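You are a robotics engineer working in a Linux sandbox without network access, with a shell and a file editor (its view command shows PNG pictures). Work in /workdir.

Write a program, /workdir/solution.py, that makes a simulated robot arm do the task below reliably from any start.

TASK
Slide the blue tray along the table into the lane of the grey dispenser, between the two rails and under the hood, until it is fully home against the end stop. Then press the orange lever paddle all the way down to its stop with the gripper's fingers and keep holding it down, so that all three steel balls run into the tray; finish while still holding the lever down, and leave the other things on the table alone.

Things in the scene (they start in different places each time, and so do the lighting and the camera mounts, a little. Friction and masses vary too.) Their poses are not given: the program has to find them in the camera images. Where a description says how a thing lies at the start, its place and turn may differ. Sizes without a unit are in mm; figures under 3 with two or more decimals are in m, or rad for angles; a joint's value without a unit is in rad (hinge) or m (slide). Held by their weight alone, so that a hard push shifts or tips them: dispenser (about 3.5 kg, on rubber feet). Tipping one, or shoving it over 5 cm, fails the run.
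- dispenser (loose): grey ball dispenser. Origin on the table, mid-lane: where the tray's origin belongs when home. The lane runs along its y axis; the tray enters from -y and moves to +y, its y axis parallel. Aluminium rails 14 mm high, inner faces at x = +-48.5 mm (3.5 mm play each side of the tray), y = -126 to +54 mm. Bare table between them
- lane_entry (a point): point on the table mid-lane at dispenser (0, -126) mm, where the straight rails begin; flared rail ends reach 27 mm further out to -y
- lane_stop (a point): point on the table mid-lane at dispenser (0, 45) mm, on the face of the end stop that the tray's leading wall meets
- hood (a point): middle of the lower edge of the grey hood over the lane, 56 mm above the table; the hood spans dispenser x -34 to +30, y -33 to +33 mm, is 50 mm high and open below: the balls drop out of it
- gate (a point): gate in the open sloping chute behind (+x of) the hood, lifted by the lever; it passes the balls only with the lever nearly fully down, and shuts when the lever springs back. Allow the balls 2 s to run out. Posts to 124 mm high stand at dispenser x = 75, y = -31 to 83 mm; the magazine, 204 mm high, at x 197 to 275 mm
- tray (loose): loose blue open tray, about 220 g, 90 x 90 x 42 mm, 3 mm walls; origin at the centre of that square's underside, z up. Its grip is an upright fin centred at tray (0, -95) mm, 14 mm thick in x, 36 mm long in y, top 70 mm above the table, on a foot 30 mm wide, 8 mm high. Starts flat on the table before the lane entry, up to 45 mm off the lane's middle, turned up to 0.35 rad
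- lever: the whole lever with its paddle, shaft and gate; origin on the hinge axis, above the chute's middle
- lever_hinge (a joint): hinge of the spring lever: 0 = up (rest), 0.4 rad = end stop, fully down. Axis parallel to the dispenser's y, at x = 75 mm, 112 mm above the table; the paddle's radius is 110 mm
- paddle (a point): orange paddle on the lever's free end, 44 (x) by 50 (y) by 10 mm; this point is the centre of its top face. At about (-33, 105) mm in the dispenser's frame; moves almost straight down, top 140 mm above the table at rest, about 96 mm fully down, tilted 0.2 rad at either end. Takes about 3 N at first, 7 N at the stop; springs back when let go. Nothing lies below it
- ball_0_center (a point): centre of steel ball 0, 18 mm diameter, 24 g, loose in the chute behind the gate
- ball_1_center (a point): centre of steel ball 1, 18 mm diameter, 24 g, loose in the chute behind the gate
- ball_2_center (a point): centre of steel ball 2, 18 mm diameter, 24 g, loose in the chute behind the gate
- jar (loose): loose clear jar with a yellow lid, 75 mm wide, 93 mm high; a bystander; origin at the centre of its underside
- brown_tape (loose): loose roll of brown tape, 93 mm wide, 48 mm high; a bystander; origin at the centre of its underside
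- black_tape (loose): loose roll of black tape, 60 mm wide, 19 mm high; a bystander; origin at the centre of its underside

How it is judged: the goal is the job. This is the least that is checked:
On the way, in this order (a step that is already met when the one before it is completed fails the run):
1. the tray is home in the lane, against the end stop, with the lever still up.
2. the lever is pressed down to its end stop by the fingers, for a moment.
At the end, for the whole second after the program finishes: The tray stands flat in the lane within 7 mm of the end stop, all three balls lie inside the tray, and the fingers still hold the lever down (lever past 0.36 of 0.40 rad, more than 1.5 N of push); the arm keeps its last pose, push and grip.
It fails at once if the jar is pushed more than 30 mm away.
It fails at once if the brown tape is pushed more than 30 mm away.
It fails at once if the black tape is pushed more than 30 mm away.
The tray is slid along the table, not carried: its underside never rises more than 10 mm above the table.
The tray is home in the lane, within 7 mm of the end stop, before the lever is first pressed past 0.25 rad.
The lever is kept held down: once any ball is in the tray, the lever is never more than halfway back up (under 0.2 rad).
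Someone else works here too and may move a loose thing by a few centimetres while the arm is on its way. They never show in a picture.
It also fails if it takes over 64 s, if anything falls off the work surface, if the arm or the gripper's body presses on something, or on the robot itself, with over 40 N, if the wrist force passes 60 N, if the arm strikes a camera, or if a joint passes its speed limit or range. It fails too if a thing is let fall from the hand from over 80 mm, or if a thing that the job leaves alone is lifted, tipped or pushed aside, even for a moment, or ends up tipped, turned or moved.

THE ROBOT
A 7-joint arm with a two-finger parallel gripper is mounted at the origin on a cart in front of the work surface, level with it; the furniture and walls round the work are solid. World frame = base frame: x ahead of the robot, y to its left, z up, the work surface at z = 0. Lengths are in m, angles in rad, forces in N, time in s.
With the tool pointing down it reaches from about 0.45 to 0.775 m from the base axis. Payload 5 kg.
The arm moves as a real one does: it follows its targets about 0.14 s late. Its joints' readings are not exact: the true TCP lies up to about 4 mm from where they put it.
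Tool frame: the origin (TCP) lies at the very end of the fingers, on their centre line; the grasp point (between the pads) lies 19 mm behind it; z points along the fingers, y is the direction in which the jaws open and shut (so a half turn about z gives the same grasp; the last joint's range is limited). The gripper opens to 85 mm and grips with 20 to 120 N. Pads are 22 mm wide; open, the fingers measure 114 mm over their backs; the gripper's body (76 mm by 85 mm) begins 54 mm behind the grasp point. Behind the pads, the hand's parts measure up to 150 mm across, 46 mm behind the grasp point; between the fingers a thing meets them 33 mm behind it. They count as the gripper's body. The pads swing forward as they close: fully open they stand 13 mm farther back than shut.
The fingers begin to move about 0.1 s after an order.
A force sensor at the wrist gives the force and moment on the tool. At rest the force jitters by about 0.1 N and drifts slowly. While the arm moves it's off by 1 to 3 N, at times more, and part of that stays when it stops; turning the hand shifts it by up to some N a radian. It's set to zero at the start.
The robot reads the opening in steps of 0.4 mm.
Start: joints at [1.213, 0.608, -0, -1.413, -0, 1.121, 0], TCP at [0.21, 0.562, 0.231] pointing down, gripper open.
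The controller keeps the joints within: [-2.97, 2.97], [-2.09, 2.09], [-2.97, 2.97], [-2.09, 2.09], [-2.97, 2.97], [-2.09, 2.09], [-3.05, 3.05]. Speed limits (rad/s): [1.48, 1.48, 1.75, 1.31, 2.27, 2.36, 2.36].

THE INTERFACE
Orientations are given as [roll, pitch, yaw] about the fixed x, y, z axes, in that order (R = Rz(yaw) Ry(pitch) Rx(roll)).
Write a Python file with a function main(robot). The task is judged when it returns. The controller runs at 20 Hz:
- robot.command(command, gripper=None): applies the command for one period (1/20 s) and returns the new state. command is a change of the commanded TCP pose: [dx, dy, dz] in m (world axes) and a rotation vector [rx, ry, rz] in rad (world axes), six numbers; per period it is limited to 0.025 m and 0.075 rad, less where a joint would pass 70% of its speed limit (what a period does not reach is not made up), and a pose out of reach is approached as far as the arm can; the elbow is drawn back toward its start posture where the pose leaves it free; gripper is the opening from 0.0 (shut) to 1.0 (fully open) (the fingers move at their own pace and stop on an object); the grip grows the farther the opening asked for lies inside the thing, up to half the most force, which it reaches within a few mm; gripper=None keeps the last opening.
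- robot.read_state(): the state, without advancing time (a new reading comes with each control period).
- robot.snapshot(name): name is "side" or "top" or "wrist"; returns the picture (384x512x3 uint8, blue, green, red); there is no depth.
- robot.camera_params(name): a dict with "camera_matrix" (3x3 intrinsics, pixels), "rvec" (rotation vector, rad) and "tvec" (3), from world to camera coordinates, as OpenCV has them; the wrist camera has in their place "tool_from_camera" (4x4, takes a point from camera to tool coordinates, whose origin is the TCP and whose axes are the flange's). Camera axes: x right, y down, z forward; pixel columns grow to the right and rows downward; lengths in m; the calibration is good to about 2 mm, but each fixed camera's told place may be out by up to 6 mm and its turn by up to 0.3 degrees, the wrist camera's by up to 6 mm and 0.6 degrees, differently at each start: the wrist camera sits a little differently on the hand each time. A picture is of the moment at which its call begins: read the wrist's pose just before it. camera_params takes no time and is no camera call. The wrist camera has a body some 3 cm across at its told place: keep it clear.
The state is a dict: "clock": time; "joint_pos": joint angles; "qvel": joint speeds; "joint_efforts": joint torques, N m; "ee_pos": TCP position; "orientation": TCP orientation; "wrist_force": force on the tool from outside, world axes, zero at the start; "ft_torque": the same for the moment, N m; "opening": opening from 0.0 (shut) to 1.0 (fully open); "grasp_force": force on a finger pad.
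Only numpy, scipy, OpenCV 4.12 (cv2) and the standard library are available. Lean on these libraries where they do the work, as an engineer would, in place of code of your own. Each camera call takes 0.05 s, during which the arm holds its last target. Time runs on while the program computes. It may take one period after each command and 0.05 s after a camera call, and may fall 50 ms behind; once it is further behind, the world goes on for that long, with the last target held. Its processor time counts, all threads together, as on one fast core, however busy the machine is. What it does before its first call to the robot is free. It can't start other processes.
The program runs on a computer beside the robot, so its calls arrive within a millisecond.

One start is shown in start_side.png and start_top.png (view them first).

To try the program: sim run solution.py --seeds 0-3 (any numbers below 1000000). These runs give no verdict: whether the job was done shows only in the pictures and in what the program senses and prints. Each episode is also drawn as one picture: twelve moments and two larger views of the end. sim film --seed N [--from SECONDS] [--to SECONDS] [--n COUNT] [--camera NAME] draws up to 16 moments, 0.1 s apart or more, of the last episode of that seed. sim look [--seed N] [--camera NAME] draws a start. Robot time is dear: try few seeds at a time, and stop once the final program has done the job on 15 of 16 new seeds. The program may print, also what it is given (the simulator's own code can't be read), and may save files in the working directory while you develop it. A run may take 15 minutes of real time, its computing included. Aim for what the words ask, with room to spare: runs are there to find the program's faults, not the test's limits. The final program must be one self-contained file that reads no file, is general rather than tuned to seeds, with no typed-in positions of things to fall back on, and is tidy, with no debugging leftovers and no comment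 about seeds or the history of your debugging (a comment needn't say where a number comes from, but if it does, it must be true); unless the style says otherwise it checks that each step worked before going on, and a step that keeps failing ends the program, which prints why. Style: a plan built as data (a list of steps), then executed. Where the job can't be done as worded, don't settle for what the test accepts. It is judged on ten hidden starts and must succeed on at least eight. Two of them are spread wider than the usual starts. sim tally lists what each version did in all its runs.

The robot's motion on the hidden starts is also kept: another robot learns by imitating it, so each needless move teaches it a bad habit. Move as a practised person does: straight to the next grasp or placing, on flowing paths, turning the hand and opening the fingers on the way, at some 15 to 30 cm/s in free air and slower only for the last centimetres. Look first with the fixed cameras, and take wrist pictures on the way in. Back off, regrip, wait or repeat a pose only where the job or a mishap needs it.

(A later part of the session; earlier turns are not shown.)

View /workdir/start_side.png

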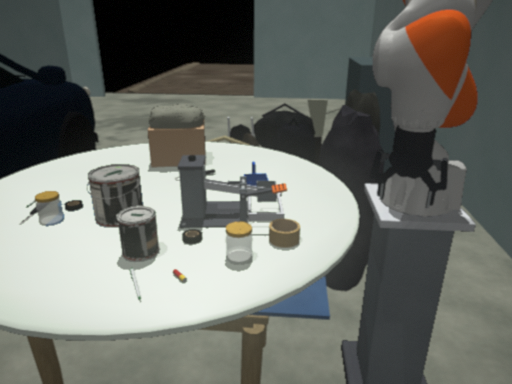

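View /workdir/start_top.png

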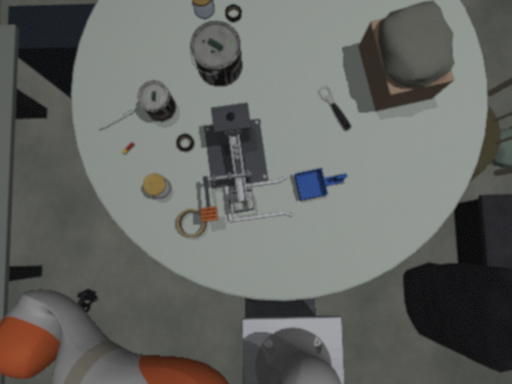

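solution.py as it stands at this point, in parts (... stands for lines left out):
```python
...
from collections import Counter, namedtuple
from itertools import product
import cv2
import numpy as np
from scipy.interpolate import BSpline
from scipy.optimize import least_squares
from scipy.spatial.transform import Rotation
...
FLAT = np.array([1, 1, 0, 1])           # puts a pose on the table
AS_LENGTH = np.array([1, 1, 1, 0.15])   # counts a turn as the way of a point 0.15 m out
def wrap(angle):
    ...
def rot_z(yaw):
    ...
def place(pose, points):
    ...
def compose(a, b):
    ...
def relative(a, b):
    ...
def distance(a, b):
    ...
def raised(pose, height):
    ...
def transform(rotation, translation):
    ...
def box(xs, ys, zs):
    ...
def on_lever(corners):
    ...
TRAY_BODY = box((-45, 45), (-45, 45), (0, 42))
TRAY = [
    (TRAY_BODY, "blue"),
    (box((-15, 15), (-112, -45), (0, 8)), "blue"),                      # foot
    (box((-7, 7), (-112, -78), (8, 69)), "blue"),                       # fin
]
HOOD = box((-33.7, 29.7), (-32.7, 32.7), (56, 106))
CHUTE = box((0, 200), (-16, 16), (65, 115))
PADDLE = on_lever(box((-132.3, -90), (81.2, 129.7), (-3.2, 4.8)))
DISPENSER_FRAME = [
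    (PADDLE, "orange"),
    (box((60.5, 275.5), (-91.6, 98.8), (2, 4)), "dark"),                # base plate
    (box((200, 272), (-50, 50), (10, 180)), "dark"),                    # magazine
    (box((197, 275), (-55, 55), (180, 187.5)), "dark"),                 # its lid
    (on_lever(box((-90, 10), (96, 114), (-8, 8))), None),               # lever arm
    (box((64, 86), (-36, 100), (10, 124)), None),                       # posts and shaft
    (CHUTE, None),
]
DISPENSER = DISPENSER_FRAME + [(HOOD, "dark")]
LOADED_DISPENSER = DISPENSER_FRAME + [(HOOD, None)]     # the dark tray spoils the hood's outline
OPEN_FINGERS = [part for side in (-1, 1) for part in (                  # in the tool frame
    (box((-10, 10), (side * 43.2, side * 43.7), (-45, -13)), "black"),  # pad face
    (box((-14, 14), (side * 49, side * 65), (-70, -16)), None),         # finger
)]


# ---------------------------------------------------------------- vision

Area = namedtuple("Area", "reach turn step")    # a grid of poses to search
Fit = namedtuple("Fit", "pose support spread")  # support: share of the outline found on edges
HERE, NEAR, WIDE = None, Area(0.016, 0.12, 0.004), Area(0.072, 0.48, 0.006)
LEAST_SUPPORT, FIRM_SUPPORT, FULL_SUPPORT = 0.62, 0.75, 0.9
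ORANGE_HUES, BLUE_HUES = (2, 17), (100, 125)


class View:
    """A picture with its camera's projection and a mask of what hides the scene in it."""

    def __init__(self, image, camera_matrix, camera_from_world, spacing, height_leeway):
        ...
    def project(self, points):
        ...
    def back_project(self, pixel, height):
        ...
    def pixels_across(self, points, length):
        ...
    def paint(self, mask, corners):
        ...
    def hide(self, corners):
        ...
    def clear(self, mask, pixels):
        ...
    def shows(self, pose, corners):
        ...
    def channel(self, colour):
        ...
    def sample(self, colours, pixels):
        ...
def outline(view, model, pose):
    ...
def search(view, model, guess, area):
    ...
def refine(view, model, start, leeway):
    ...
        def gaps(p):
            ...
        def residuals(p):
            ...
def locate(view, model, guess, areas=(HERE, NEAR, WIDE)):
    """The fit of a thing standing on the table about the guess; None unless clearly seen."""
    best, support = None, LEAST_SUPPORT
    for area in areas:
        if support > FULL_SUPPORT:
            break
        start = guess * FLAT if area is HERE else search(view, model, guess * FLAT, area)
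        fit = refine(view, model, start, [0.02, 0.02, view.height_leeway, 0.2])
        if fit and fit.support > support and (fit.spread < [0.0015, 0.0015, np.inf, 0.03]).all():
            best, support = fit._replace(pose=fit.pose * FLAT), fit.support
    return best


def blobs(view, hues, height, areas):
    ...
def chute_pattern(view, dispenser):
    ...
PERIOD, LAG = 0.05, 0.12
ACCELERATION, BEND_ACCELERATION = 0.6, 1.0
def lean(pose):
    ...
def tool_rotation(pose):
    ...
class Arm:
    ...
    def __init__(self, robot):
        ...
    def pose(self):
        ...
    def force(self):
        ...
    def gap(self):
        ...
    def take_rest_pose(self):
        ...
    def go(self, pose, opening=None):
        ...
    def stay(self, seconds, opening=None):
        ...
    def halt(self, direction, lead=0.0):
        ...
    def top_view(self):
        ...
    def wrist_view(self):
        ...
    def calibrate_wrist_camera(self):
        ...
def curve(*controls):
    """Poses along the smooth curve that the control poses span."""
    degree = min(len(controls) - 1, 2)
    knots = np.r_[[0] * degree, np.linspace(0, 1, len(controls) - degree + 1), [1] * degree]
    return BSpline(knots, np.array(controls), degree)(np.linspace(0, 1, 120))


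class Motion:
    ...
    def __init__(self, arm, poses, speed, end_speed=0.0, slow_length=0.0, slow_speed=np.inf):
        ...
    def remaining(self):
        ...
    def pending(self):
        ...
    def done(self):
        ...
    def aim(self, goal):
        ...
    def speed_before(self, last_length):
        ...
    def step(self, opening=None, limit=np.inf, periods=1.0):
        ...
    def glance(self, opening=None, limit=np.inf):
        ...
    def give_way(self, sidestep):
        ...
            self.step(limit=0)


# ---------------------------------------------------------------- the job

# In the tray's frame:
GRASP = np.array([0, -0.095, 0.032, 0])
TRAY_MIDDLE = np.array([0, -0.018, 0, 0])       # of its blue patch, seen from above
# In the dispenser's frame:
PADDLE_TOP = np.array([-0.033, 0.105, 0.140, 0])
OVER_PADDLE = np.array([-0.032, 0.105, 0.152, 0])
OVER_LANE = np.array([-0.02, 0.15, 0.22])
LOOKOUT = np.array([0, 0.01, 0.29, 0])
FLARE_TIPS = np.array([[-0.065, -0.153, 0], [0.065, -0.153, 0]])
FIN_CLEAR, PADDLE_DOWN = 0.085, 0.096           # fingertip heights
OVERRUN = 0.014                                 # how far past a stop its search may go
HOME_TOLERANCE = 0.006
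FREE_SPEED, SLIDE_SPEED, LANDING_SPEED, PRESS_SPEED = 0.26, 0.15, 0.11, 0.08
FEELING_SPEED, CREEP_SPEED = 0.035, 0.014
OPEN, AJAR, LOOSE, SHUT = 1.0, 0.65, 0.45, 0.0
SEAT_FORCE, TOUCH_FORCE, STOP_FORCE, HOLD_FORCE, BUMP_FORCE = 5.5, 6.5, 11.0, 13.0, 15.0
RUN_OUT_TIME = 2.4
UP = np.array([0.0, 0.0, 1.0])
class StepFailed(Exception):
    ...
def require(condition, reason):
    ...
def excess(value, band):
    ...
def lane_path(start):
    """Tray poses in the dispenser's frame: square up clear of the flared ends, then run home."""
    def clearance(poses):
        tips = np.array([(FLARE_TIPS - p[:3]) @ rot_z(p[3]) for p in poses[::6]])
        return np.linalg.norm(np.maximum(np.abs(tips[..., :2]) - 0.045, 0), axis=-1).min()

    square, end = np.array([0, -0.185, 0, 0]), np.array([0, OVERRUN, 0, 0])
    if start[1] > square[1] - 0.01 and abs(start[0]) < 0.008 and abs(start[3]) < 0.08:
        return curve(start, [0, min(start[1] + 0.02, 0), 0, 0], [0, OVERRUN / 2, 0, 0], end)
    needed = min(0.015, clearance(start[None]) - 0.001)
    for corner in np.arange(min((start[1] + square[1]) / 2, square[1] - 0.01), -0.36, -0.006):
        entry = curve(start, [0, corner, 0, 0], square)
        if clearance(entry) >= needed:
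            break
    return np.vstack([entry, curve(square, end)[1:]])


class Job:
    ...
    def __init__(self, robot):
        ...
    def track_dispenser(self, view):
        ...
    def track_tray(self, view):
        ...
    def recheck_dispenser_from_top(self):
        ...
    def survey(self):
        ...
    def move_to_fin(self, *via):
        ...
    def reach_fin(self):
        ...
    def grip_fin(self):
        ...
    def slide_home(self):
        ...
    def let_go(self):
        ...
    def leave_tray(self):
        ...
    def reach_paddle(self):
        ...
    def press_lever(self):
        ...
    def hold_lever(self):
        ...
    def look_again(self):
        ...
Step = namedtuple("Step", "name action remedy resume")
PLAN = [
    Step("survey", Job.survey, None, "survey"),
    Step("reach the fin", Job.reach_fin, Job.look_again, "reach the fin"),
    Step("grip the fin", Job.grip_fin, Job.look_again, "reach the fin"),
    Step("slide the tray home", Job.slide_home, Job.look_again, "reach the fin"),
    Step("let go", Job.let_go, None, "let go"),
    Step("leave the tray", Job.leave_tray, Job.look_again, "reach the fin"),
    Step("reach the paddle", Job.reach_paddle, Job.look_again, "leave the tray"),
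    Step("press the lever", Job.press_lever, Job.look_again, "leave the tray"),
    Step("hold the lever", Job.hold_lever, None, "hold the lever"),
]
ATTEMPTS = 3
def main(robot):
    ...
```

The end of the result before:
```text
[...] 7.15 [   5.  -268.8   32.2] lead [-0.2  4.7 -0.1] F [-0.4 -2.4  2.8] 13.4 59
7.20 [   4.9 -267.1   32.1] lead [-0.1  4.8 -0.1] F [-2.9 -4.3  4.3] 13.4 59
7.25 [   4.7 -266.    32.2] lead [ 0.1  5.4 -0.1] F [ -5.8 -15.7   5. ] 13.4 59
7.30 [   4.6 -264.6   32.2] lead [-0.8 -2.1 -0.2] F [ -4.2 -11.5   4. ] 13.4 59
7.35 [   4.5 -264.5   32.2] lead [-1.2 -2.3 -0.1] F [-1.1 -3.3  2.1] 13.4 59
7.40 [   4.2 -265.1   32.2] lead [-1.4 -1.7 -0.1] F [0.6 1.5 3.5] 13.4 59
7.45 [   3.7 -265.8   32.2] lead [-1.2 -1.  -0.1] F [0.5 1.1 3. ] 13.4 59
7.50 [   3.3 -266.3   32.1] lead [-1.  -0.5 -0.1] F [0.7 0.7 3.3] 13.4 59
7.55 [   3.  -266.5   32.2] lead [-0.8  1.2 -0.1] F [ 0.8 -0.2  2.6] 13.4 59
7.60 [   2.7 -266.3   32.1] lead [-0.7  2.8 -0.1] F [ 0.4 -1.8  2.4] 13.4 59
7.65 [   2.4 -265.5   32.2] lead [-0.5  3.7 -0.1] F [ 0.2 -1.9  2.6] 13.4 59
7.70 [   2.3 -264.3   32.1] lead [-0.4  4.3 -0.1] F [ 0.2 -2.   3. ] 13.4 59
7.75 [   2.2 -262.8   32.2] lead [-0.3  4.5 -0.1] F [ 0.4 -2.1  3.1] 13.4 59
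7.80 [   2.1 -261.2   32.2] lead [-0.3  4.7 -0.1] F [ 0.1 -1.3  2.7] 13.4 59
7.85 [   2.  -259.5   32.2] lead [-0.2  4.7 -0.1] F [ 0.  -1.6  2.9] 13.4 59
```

```bash
cd /workdir; python3 - <<'E'
s=open('solution.py').read()
def rep(a,b):
    global s
    assert s.count(a)==1,a
    s=s.replace(a,b)
rep("0.62, 0.75, 0.9","0.62, 0.8, 0.9")
rep("if support > FULL_SUPPORT:","if support > (FIRM_SUPPORT if area is WIDE else FULL_SUPPORT):")
rep("for p in poses[::6]])","for p in poses])")
rep("axis=-1).min()\n","axis=-1).min(1)\n")
rep("    needed = min(0.015, clearance(start[None]) - 0.001)\n","    needed = np.minimum(0.015, clearance(start[None]) + np.linspace(-0.001, 0.02, 20))\n")
rep("if clearance(entry) >= needed:","if (clearance(entry[::6]) >= needed).all():")
rep("np.linspace(0, 1, 120))","np.linspace(0, 1, 120))")
rep("TRAY_MIDDLE = ","TRAY_MIDDLE = ")
open('solution.py','w').write(s)
import time,itertools,numpy as np,solution as S
for y in (-.27,-.245,-.22,-.20,-.185,-.15):
    o=[]
    for x,t in itertools.product((-.06,-.045,-.02,0,.02,.045,.06),(-.45,-.35,0,.35,.45)):
        st=np.array([x,y,0,t]);c=lambda P:np.array([np.linalg.norm(np.maximum(abs(((S.FLARE_TIPS-p[:3])@S.rot_z(p[3]))[:,:2])-.045,0),axis=1).min() for p in P])
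        if c([st])[0]<.005: continue
        t0=time.time();P=S.lane_path(st);o.append((y-P[:,1].min(),c(P).min(),time.time()-t0))
    o=np.array(o)*1000;print(y,len(o),'back-off med/max',np.median(o[:,0]).round(1),o[:,0].max().round(1),'min clear',o[:,1].min().round(1),'ms',o[:,2].max().round(1))
E
awk 'length>100' solution.py; sed -n '/^# -.* the job/,$p' solution.py
```

```text
-0.27 35 back-off med/max 0.0 0.0 min clear 17.4 ms 3.3
-0.245 35 back-off med/max 0.0 0.0 min clear 15.5 ms 5.1
-0.22 35 back-off med/max 0.0 4.8 min clear 7.0 ms 7.7
-0.2 17 back-off med/max 0.1 9.6 min clear 6.0 ms 8.3
-0.185 9 back-off med/max 5.0 17.0 min clear 8.2 ms 6.3
-0.15 5 back-off med/max 36.8 113.1 min clear 6.4 ms 16.7
# ---------------------------------------------------------------- the job

# In the tray's frame:
GRASP = np.array([0, -0.095, 0.032, 0])
TRAY_MIDDLE = np.array([0, -0.018, 0, 0])       # of its blue patch, seen from above
# In the dispenser's frame:
PADDLE_TOP = np.array([-0.033, 0.105, 0.140, 0])
OVER_PADDLE = np.array([-0.032, 0.105, 0.152, 0])
OVER_LANE = np.array([-0.02, 0.15, 0.22])
LOOKOUT = np.array([0, 0.01, 0.29, 0])
FLARE_TIPS = np.array([[-0.065, -0.153, 0], [0.065, -0.153, 0]])

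FIN_CLEAR, PADDLE_DOWN = 0.085, 0.096           # fingertip heights
OVERRUN = 0.014                                 # how far past a stop its search may go
HOME_TOLERANCE = 0.006
FREE_SPEED, SLIDE_SPEED, LANDING_SPEED, PRESS_SPEED = 0.26, 0.15, 0.11, 0.08
FEELING_SPEED, CREEP_SPEED = 0.035, 0.014
OPEN, AJAR, LOOSE, SHUT = 1.0, 0.65, 0.45, 0.0
SEAT_FORCE, TOUCH_FORCE, STOP_FORCE, HOLD_FORCE, BUMP_FORCE = 5.5, 6.5, 11.0, 13.0, 15.0
RUN_OUT_TIME = 2.4
UP = np.array([0.0, 0.0, 1.0])


class StepFailed(Exception):
    pass


def require(condition, reason):
    if not condition:
        raise StepFailed(reason)


def excess(value, band):
    return value - np.clip(value, -band, band)


def lane_path(start):
    """Tray poses in the dispenser's frame: square up clear of the flared ends, then run home."""
    def clearance(poses):
        tips = np.array([(FLARE_TIPS - p[:3]) @ rot_z(p[3]) for p in poses])
        return np.linalg.norm(np.maximum(np.abs(tips[..., :2]) - 0.045, 0), axis=-1).min(1)

    square, end = np.array([0, -0.185, 0, 0]), np.array([0, OVERRUN, 0, 0])
    if start[1] > square[1] - 0.01 and abs(start[0]) < 0.008 and abs(start[3]) < 0.08:
        return curve(start, [0, min(start[1] + 0.02, 0), 0, 0], [0, OVERRUN / 2, 0, 0], end)
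    needed = np.minimum(0.015, clearance(start[None]) + np.linspace(-0.001, 0.02, 20))
    for corner in np.arange(min((start[1] + square[1]) / 2, square[1] - 0.01), -0.36, -0.006):
        entry = curve(start, [0, corner, 0, 0], square)
        if (clearance(entry[::6]) >= needed).all():
            break
    return np.vstack([entry, curve(square, end)[1:]])


class Job:
    """What is known of the scene, and the steps; each raises StepFailed if it did not work."""

    def __init__(self, robot):
        self.arm = Arm(robot)
        self.dispenser = self.tray = None
        self.sightings = []             # the wrist camera's fits since the dispenser last moved
        self.dispenser_from_top = None
        self.full_chute = None
        self.hold = GRASP               # the hand in the tray's frame, as gripped
        self.arch = None                # the move from the fin to the paddle

    def track_dispenser(self, view):
        loaded = relative(self.dispenser, self.tray)[1] > -0.12
        seen = locate(view, LOADED_DISPENSER if loaded else DISPENSER, self.dispenser)
        if seen is None:
            return
        if self.sightings and distance(seen.pose, self.dispenser) > 0.012:
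            if seen.support < FIRM_SUPPORT:
                return
            self.sightings = []
        self.sightings.append(seen)
        self.dispenser = np.average(
            [fit.pose for fit in self.sightings], axis=0,
            weights=[(fit.support - LEAST_SUPPORT) ** 4 for fit in self.sightings])

    def track_tray(self, view):
        for part in (HOOD, CHUTE):
            view.hide(place(self.dispenser, part))
        seen = locate(view, TRAY, self.tray)
        if seen is not None:
            self.tray = seen.pose
        return seen is not None

    def recheck_dispenser_from_top(self):
        """Follow a move of the dispenser that came after the wrist camera last saw it."""
        before, view = self.dispenser_from_top, self.arm.top_view()
        view.hide(place(self.arm.pose, box((-80, 80), (-80, 100), (0, 450))))
        seen = locate(view, DISPENSER, before)
        if seen is None or distance(seen.pose, before) < 0.004:
            return
        now = seen.pose
        self.dispenser_from_top, self.full_chute = now, chute_pattern(view, now)
        if distance(self.dispenser, before) < distance(self.dispenser, now):
            self.dispenser = self.dispenser + now - before
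            self.sightings = [seen._replace(pose=self.dispenser)]

    def survey(self):
        """Find the dispenser by its paddle, and the tray, in the top camera's picture."""
        self.arm.calibrate_wrist_camera()
        view = self.arm.top_view()
        for paddle, tray in product(blobs(view, ORANGE_HUES, PADDLE_TOP[2], (0.0008, 0.004)),
                                    blobs(view, BLUE_HUES, 0.03, (0.006, 0.02))):
            across = paddle - tray
            if not 0.2 < np.linalg.norm(across) < 0.6:
                continue
            yaw = np.arctan2(-across[0], across[1]) - 0.1   # the paddle is off the lane's middle
            guess = compose(np.append(paddle, yaw), -PADDLE_TOP)
            dispenser_fit = locate(view, DISPENSER, guess, [Area(0.04, 0.36, 0.005)])
            if dispenser_fit is None:
                continue
            guess = compose(np.append(tray, dispenser_fit.pose[3]), -TRAY_MIDDLE)
            tray_fit = locate(view, TRAY, guess, [Area(0.02, 0.9, 0.004)])
            if tray_fit is not None:
                self.dispenser = self.dispenser_from_top = dispenser_fit.pose
                self.tray = tray_fit.pose
                self.full_chute = chute_pattern(view, self.dispenser)
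                return
        raise StepFailed("the top camera does not show the dispenser and the tray")

    def move_to_fin(self, *via):
        goal = compose(self.tray, GRASP)
        return Motion(self.arm, curve(self.arm.target, *via, goal), FREE_SPEED,
                      slow_length=0.07, slow_speed=LANDING_SPEED)

    def reach_fin(self):
        """Swing over the dispenser and down on to the fin, looking at both on the way."""
        arm, goal = self.arm, compose(self.tray, GRASP)
        via = [raised(goal, 0.2)]
        if relative(self.dispenser, arm.target)[1] > PADDLE_TOP[1]:
            yaw = (arm.target[3] + 2 * goal[3]) / 3
            via.insert(0, np.append(place(self.dispenser, OVER_LANE), yaw))
        motion, misses = self.move_to_fin(*via), 0
        while not motion.done:
            along = relative(self.dispenser, arm.pose)[1]
            opening = AJAR if along < -0.05 or arm.pose[2] < 0.18 else None
            limit = motion.speed_before(FIN_CLEAR - GRASP[2])
            motion.step(opening, limit)
            if arm.force[2] > BUMP_FORCE:
                arm.halt(-UP, lead=-0.005)
                raise StepFailed("the fingers met something on the way down")
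            if along > 0.2 or arm.pose[2] < FIN_CLEAR:
                continue
            view = motion.glance(opening, limit)
            if view.shows(self.dispenser, HOOD) > 0.7 and arm.pose[2] > 0.19:
                self.track_dispenser(view)
            elif along < 0.05 and (view.shows(self.tray, TRAY_BODY) > 0.4 or arm.pose[2] < 0.15):
                require(self.sightings, "the wrist camera did not find the dispenser")
                misses = 0 if self.track_tray(view) else misses + 1
                require(misses < (3 if arm.pose[2] > 0.13 else 1), "the tray is not where it was")
                goal = compose(self.tray, GRASP)
                motion.aim(goal)
                if motion.pending > 0.012 and arm.target[2] < FIN_CLEAR - 0.005:
                    arm.speed = 0.0     # the tray was moved under the fingers: hop across to it
                    motion = self.move_to_fin(raised(arm.target, 0.1), raised(goal, 0.1))
        arm.stay(2 * PERIOD)

    def grip_fin(self):
        """Close on the fin and see how the tray sits in the hand."""
        arm = self.arm
        arm.stay(PERIOD, SHUT)
        self.recheck_dispenser_from_top()
        arm.stay(PERIOD)
        arm.take_rest_pose()
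        for _ in range(30):
            before = arm.gap
            arm.go(raised(arm.target, arm.target[2] + excess(arm.force[2], 12) * 2e-5))
            if arm.gap < 0.02 and abs(arm.gap - before) < 0.0005 and arm.force[2] < BUMP_FORCE:
                break
        require(0.010 < arm.gap < 0.018 and arm.state["grasp_force"] > 10, "the fin is not held")
        require(self.track_tray(arm.wrist_view()), "the tray is not seen in the hand")
        self.hold = relative(self.tray, arm.target)
        require(distance(self.hold, GRASP) < 0.012, "the fin sits badly in the fingers")

    def slide_home(self):
        """Slide the tray to the end stop, giving way to the rails and the table."""
        arm, axes = self.arm, rot_z(self.dispenser[3])
        poses = np.array([compose(self.dispenser, compose(tray, self.hold))
                          for tray in lane_path(relative(self.dispenser, self.tray))])
        # A leaning hand rocks the tray on to its edge, so it has to ride that much higher.
        poses[:, 2] += 0.045 * (np.array([lean(pose) for pose in poses]) - lean(poses[0]))
        creep = OVERRUN + 0.005
        motion = Motion(arm, poses, SLIDE_SPEED, CREEP_SPEED, creep, CREEP_SPEED)
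        feel_until, touches, blocked = 0.0, 0, False
        while not blocked and motion.remaining > 0:
            motion.step(limit=FEELING_SPEED if motion.travelled < feel_until else np.inf)
            side, along, up = arm.force @ axes
            motion.wanted_shift[2] += excess(up, 5) * 3e-5
            if motion.remaining < creep:
                blocked = -along > SEAT_FORCE
            elif np.hypot(side, along) > TOUCH_FORCE:
                touches += 1
                blocked = touches > 3
                feel_until = motion.travelled + 0.01
                motion.give_way(axes[:, 0] * np.clip(side * 0.001, -0.003, 0.003))
        arm.halt(axes[:, 1])
        self.tray = compose(arm.pose, relative(self.hold, np.zeros(4))) * FLAT
        short = -relative(self.dispenser, self.tray)[1]
        require(blocked, "the tray met no end stop")
        require(short < HOME_TOLERANCE, f"the tray stuck {short * 1000:.0f} mm short of home")

    def let_go(self):
        """Open the fingers just enough to lift them off the fin."""
        for _ in range(20):
            self.arm.stay(PERIOD, LOOSE)
            if self.arm.gap > 0.024:
                return
        raise StepFailed("the fingers do not open")

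    def leave_tray(self):
        """Start the arch to the paddle, and see in passing that the tray has stayed home."""
        arm, start, goal = self.arm, self.arm.target, compose(self.dispenser, OVER_PADDLE)
        self.arch = Motion(arm, curve(start, raised(start, 0.185), raised(goal, 0.205), goal),
                           FREE_SPEED, PRESS_SPEED)
        while arm.pose[2] < 0.055:
            self.arch.step()
        if self.track_tray(self.arch.glance()):
            short = -relative(self.dispenser, self.tray)[1]
            require(short < HOME_TOLERANCE, f"the tray is {short * 1000:.0f} mm from home")

    def reach_paddle(self):
        """Finish the arch, shutting the fingers and looking at the paddle on the way."""
        arm, arch, looked = self.arm, self.arch, False
        while not arch.done:
            opening = SHUT if arm.pose[2] > FIN_CLEAR else None
            if looked or relative(self.dispenser, arm.pose)[1] < 0.02:
                arch.step(opening, arch.speed_before(0.01))
                continue
            looked = True
            self.track_dispenser(arch.glance(opening))
            arch.aim(compose(self.dispenser, OVER_PADDLE))
        require(arm.gap < 0.005, "the fingers do not shut")

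    def press_lever(self):
        """Push the paddle down along its arc until the force shows the end stop."""
        arm, start = self.arm, self.arm.target
        middle, end = ([x, 0, z - start[2], 0]
                       for x, z in ((-0.004, 0.115), (0, PADDLE_DOWN - OVERRUN)))
        creep = OVERRUN + 0.006
        motion = Motion(arm, curve(start, compose(start, middle), compose(start, end)),
                        PRESS_SPEED, CREEP_SPEED, creep, CREEP_SPEED)
        while arm.force[2] < (STOP_FORCE if motion.remaining < creep else BUMP_FORCE):
            require(not motion.done, "the fingers met no end stop")
            motion.step()
        arm.halt(-UP)
        require(arm.pose[2] < PADDLE_DOWN + 0.009, "the fingers were stopped above the end stop")

    def hold_lever(self):
        """Keep a steady push while the balls run out, and see that they have left the chute."""
        arm = self.arm
        for _ in range(round(RUN_OUT_TIME / PERIOD)):
            arm.go(raised(arm.target, arm.target[2] + excess(arm.force[2] - HOLD_FORCE, 1) * 2e-5))
        require(arm.force[2] > STOP_FORCE - 1, "the push on the lever is too light")
        now = chute_pattern(arm.top_view(), self.dispenser_from_top)
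        require(now @ self.full_chute < 0.5 * self.full_chute @ self.full_chute,
                "the balls are still seen in the chute")

    def look_again(self):
        """After a mishap: let go, rise to where the whole lane is in sight, and find both anew."""
        arm = self.arm
        if arm.pose[2] < FIN_CLEAR:
            arm.stay(5 * PERIOD, AJAR)
        start, goal = arm.target, compose(self.dispenser, LOOKOUT)
        motion = Motion(arm, curve(start, raised(start, max(start[2], 0.23)), goal), FREE_SPEED)
        while not motion.done:
            motion.step(OPEN if arm.pose[2] > 0.16 else None)
        arm.stay(6 * PERIOD, OPEN)
        arm.take_rest_pose()
        view, self.sightings = arm.wrist_view(), []
        self.track_dispenser(view)
        if not self.track_tray(view):
            for spot in blobs(view, BLUE_HUES, 0.03, (0.004, 0.02))[:1]:
                self.tray = np.append(spot, self.dispenser[3])
                self.track_tray(view)


# A failed step is followed by its remedy, if it has one, and the plan goes on at "resume".
Step = namedtuple("Step", "name action remedy resume")
PLAN = [
    Step("survey", Job.survey, None, "survey"),
    Step("reach the fin", Job.reach_fin, Job.look_again, "reach the fin"),
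    Step("grip the fin", Job.grip_fin, Job.look_again, "reach the fin"),
    Step("slide the tray home", Job.slide_home, Job.look_again, "reach the fin"),
    Step("let go", Job.let_go, None, "let go"),
    Step("leave the tray", Job.leave_tray, Job.look_again, "reach the fin"),
    Step("reach the paddle", Job.reach_paddle, Job.look_again, "leave the tray"),
    Step("press the lever", Job.press_lever, Job.look_again, "leave the tray"),
    Step("hold the lever", Job.hold_lever, None, "hold the lever"),
]
ATTEMPTS = 3


def main(robot):
    job, failures, index = Job(robot), Counter(), 0
    while index < len(PLAN):
        step = PLAN[index]
        try:
            step.action(job)
            index += 1
        except StepFailed as reason:
            failures[step.name] += 1
            print(f"'{step.name}' failed: {reason}")
            if failures[step.name] == ATTEMPTS:
                print(f"Giving up: '{step.name}' failed {ATTEMPTS} times.")
                return
            if step.remedy:
                step.remedy(job)
            index = [s.name for s in PLAN].index(step.resume)
    print("Done: the tray is home, the balls have left the chute and the lever is held down.")
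```

```bash
cd /workdir; sim run solution.py --seeds 1000-1007
```

```text
seed 1000: ran (15.1 s)
  peaks (forces smoothed over 0.04 s; joint_speed as a share of its limit): {'wrist_N': 25.01, 'joint_speed': 0.41}
  printed:
    Done: the tray is home, the balls have left the chute and the lever is held down.
seed 1001: ran (15.3 s)
  peaks (forces smoothed over 0.04 s; joint_speed as a share of its limit): {'wrist_N': 23.64, 'joint_speed': 0.38}
  printed:
    Done: the tray is home, the balls have left the chute and the lever is held down.
seed 1002: ran (15.05 s)
  peaks (forces smoothed over 0.04 s; joint_speed as a share of its limit): {'wrist_N': 23.96, 'joint_speed': 0.39}
  printed:
    Done: the tray is home, the balls have left the chute and the lever is held down.
seed 1003: ran (14.5 s)
  peaks (forces smoothed over 0.04 s; joint_speed as a share of its limit): {'wrist_N': 19.04, 'joint_speed': 0.35}
  printed:
    Done: the tray is home, the balls have left the chute and the lever is held down.
seed 1004: ran (15.0 s)
  peaks (forces smoothed over 0.04 s; joint_speed as a share of its limit): {'wrist_N': 24.09, 'joint_speed': 0.38}
  printed:
    Done: the tray is home, the balls have left the chute and the lever is held down.
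seed 1005: ran (14.45 s)
  peaks (forces smoothed over 0.04 s; joint_speed as a share of its limit): {'wrist_N': 23.4, 'joint_speed': 0.38}
  printed:
    Done: the tray is home, the balls have left the chute and the lever is held down.
seed 1006: ran (15.1 s)
  peaks (forces smoothed over 0.04 s; joint_speed as a share of its limit): {'wrist_N': 23.98, 'joint_speed': 0.37}
  printed:
    Done: the tray is home, the balls have left the chute and the lever is held down.
seed 1007: ran (14.65 s)
  peaks (forces smoothed over 0.04 s; joint_speed as a share of its limit): {'wrist_N': 22.64, 'joint_speed': 0.37}
  printed:
    Done: the tray is home, the balls have left the chute and the lever is held down.
seed 1000 drawn, picture: /workdir/pics/film_32_1000.png
seed 1001 drawn, picture: /workdir/pics/film_32_1001.png
seed 1002 drawn, picture: /workdir/pics/film_32_1002.png
seed 1003 drawn, picture: /workdir/pics/film_32_1003.png
seed 1004 drawn, picture: /workdir/pics/film_32_1004.png
seed 1005 drawn, picture: /workdir/pics/film_32_1005.png
seed 1006 drawn, picture: /workdir/pics/film_32_1006.png
seed 1007 drawn, picture: /workdir/pics/film_32_1007.png
8 run
```

```bash
cd /workdir; sim run solution.py --seeds 1008-1015 | grep -v drawn; python3 -c "
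import cv2,glob,numpy as np
F=sorted(glob.glob('pics/film_*_10[01][0-9].png'),key=lambda f:f[-8:]);print(len(F))
I=[]
for f in F:
    im=cv2.imread(f);t=cv2.resize(im[-450:,600:][110:340,170:420],None,fx=2,fy=2,interpolation=cv2.INTER_CUBIC);cv2.putText(t,f[-8:-4],(5,25),0,.8,(0,0,255),2);I.append(t)
cv2.imwrite('a.png',np.vstack([np.hstack(I[i:i+4]) for i in range(0,16,4)]))
I=[cv2.resize(cv2.imread(f)[-450:,:600],(400,300),interpolation=cv2.INTER_AREA) for f in F]
cv2.imwrite('b.png',np.vstack([np.hstack(I[i:i+4]) for i in range(0,16,4)]))"; sim tally | tail -4
```

View /workdir/a.png

View /workdir/b.png

```text
seed 1008: ran (14.15 s)
  peaks (forces smoothed over 0.04 s; joint_speed as a share of its limit): {'wrist_N': 21.92, 'joint_speed': 0.38}
  printed:
    Done: the tray is home, the balls have left the chute and the lever is held down.
seed 1009: ran (14.55 s)
  peaks (forces smoothed over 0.04 s; joint_speed as a share of its limit): {'wrist_N': 23.3, 'joint_speed': 0.38}
  printed:
    Done: the tray is home, the balls have left the chute and the lever is held down.
seed 1010: ran (14.6 s)
  peaks (forces smoothed over 0.04 s; joint_speed as a share of its limit): {'wrist_N': 20.96, 'joint_speed': 0.37}
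  printed:
    Done: the tray is home, the balls have left the chute and the lever is held down.
seed 1011: ran (14.7 s)
  peaks (forces smoothed over 0.04 s; joint_speed as a share of its limit): {'wrist_N': 20.91, 'joint_speed': 0.37}
  printed:
    Done: the tray is home, the balls have left the chute and the lever is held down.
seed 1012: ran (14.5 s)
  peaks (forces smoothed over 0.04 s; joint_speed as a share of its limit): {'wrist_N': 21.36, 'joint_speed': 0.36}
  printed:
    Done: the tray is home, the balls have left the chute and the lever is held down.
seed 1013: ran (14.65 s)
  peaks (forces smoothed over 0.04 s; joint_speed as a share of its limit): {'wrist_N': 17.07, 'joint_speed': 0.38}
  printed:
    Done: the tray is home, the balls have left the chute and the lever is held down.
seed 1014: ran (14.9 s)
  peaks (forces smoothed over 0.04 s; joint_speed as a share of its limit): {'wrist_N': 23.58, 'joint_speed': 0.38}
  printed:
    Done: the tray is home, the balls have left the chute and the lever is held down.
seed 1015: ran (15.0 s)
  peaks (forces smoothed over 0.04 s; joint_speed as a share of its limit): {'wrist_N': 18.76, 'joint_speed': 0.41}
  printed:
    Done: the tray is home, the balls have left the chute and the lever is held down.
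8 run
16
version 14, dev/logged.py: 1 runs, on seeds 140; peak wrist force 24 N, highest fall 36 mm, largest shift of a thing to be left alone 0 mm
version 15, dev/logged.py: 1 runs, on seeds 10; peak wrist force 21 N, highest fall 32 mm, largest shift of a thing to be left alone 0 mm
version 16, dev/logged.py: 1 runs, on seeds 12; peak wrist force 23 N, highest fall 45 mm, largest shift of a thing to be left alone 0 mm
version 17, solution.py as it stands: 16 runs, on seeds 1000-1015; peak wrist force 25 N, highest fall 44 mm, largest shift of a thing to be left alone 0 mm
```

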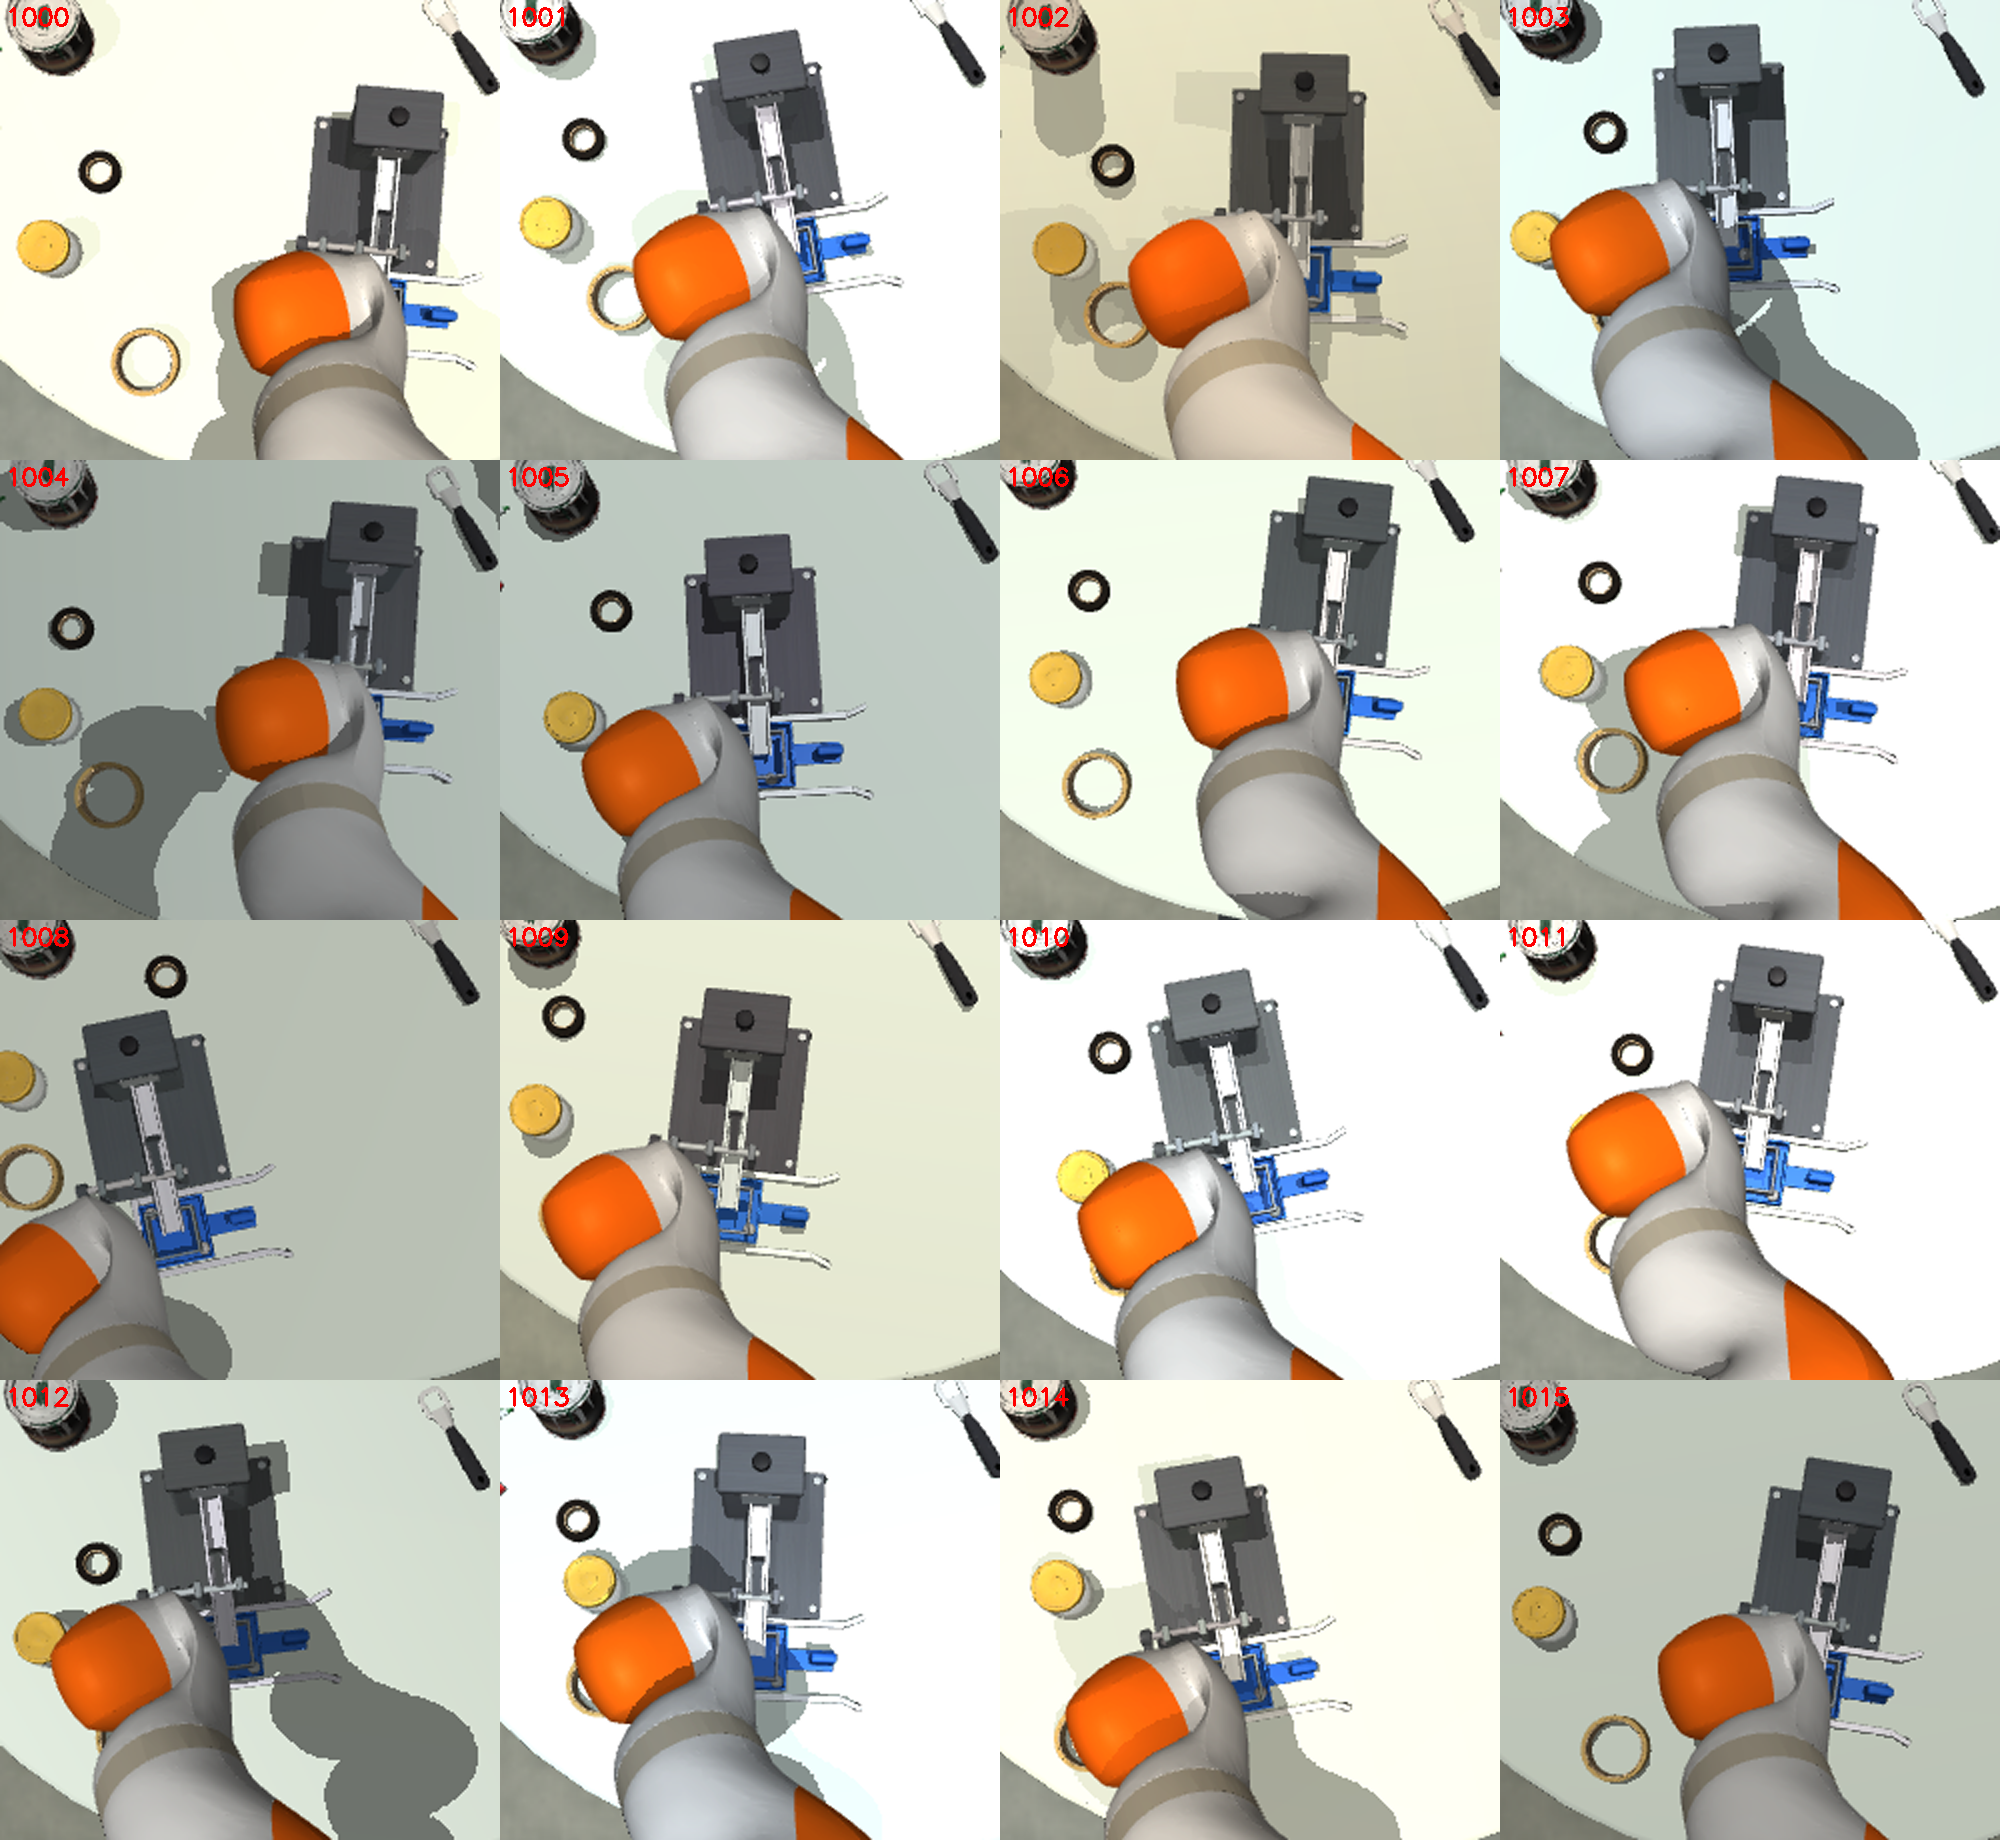

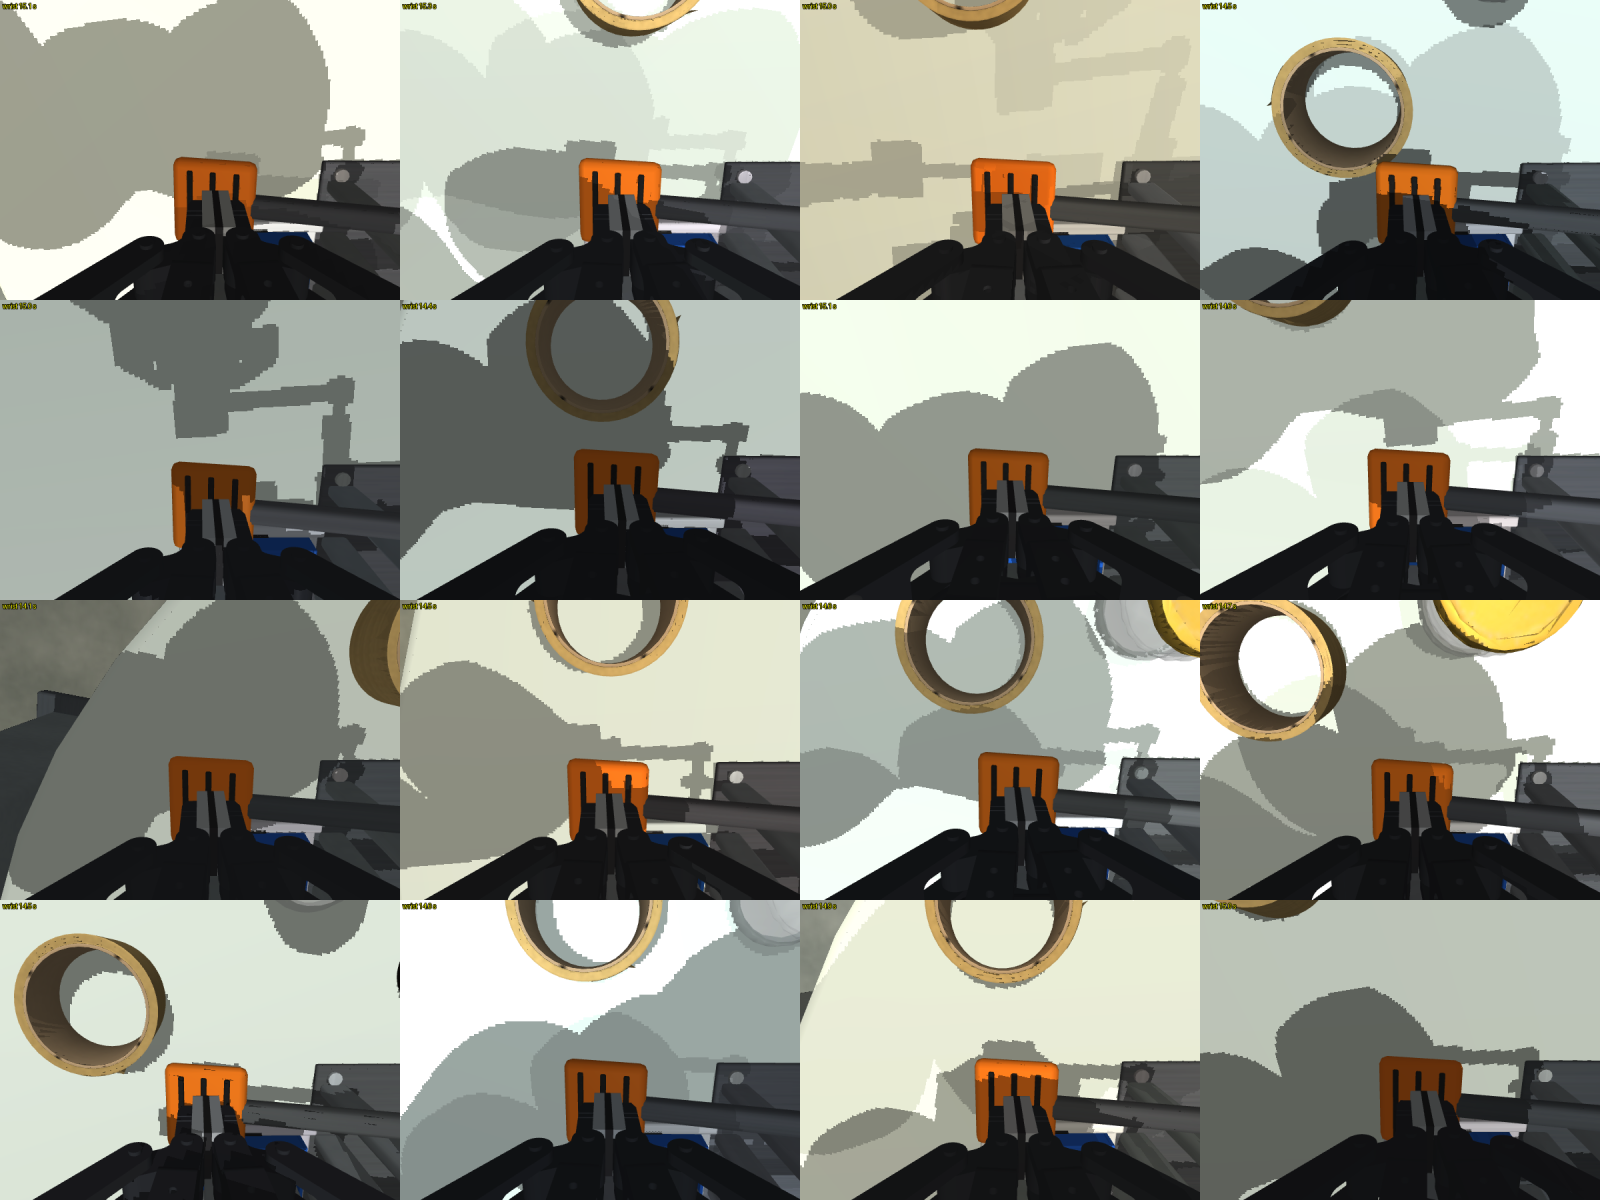

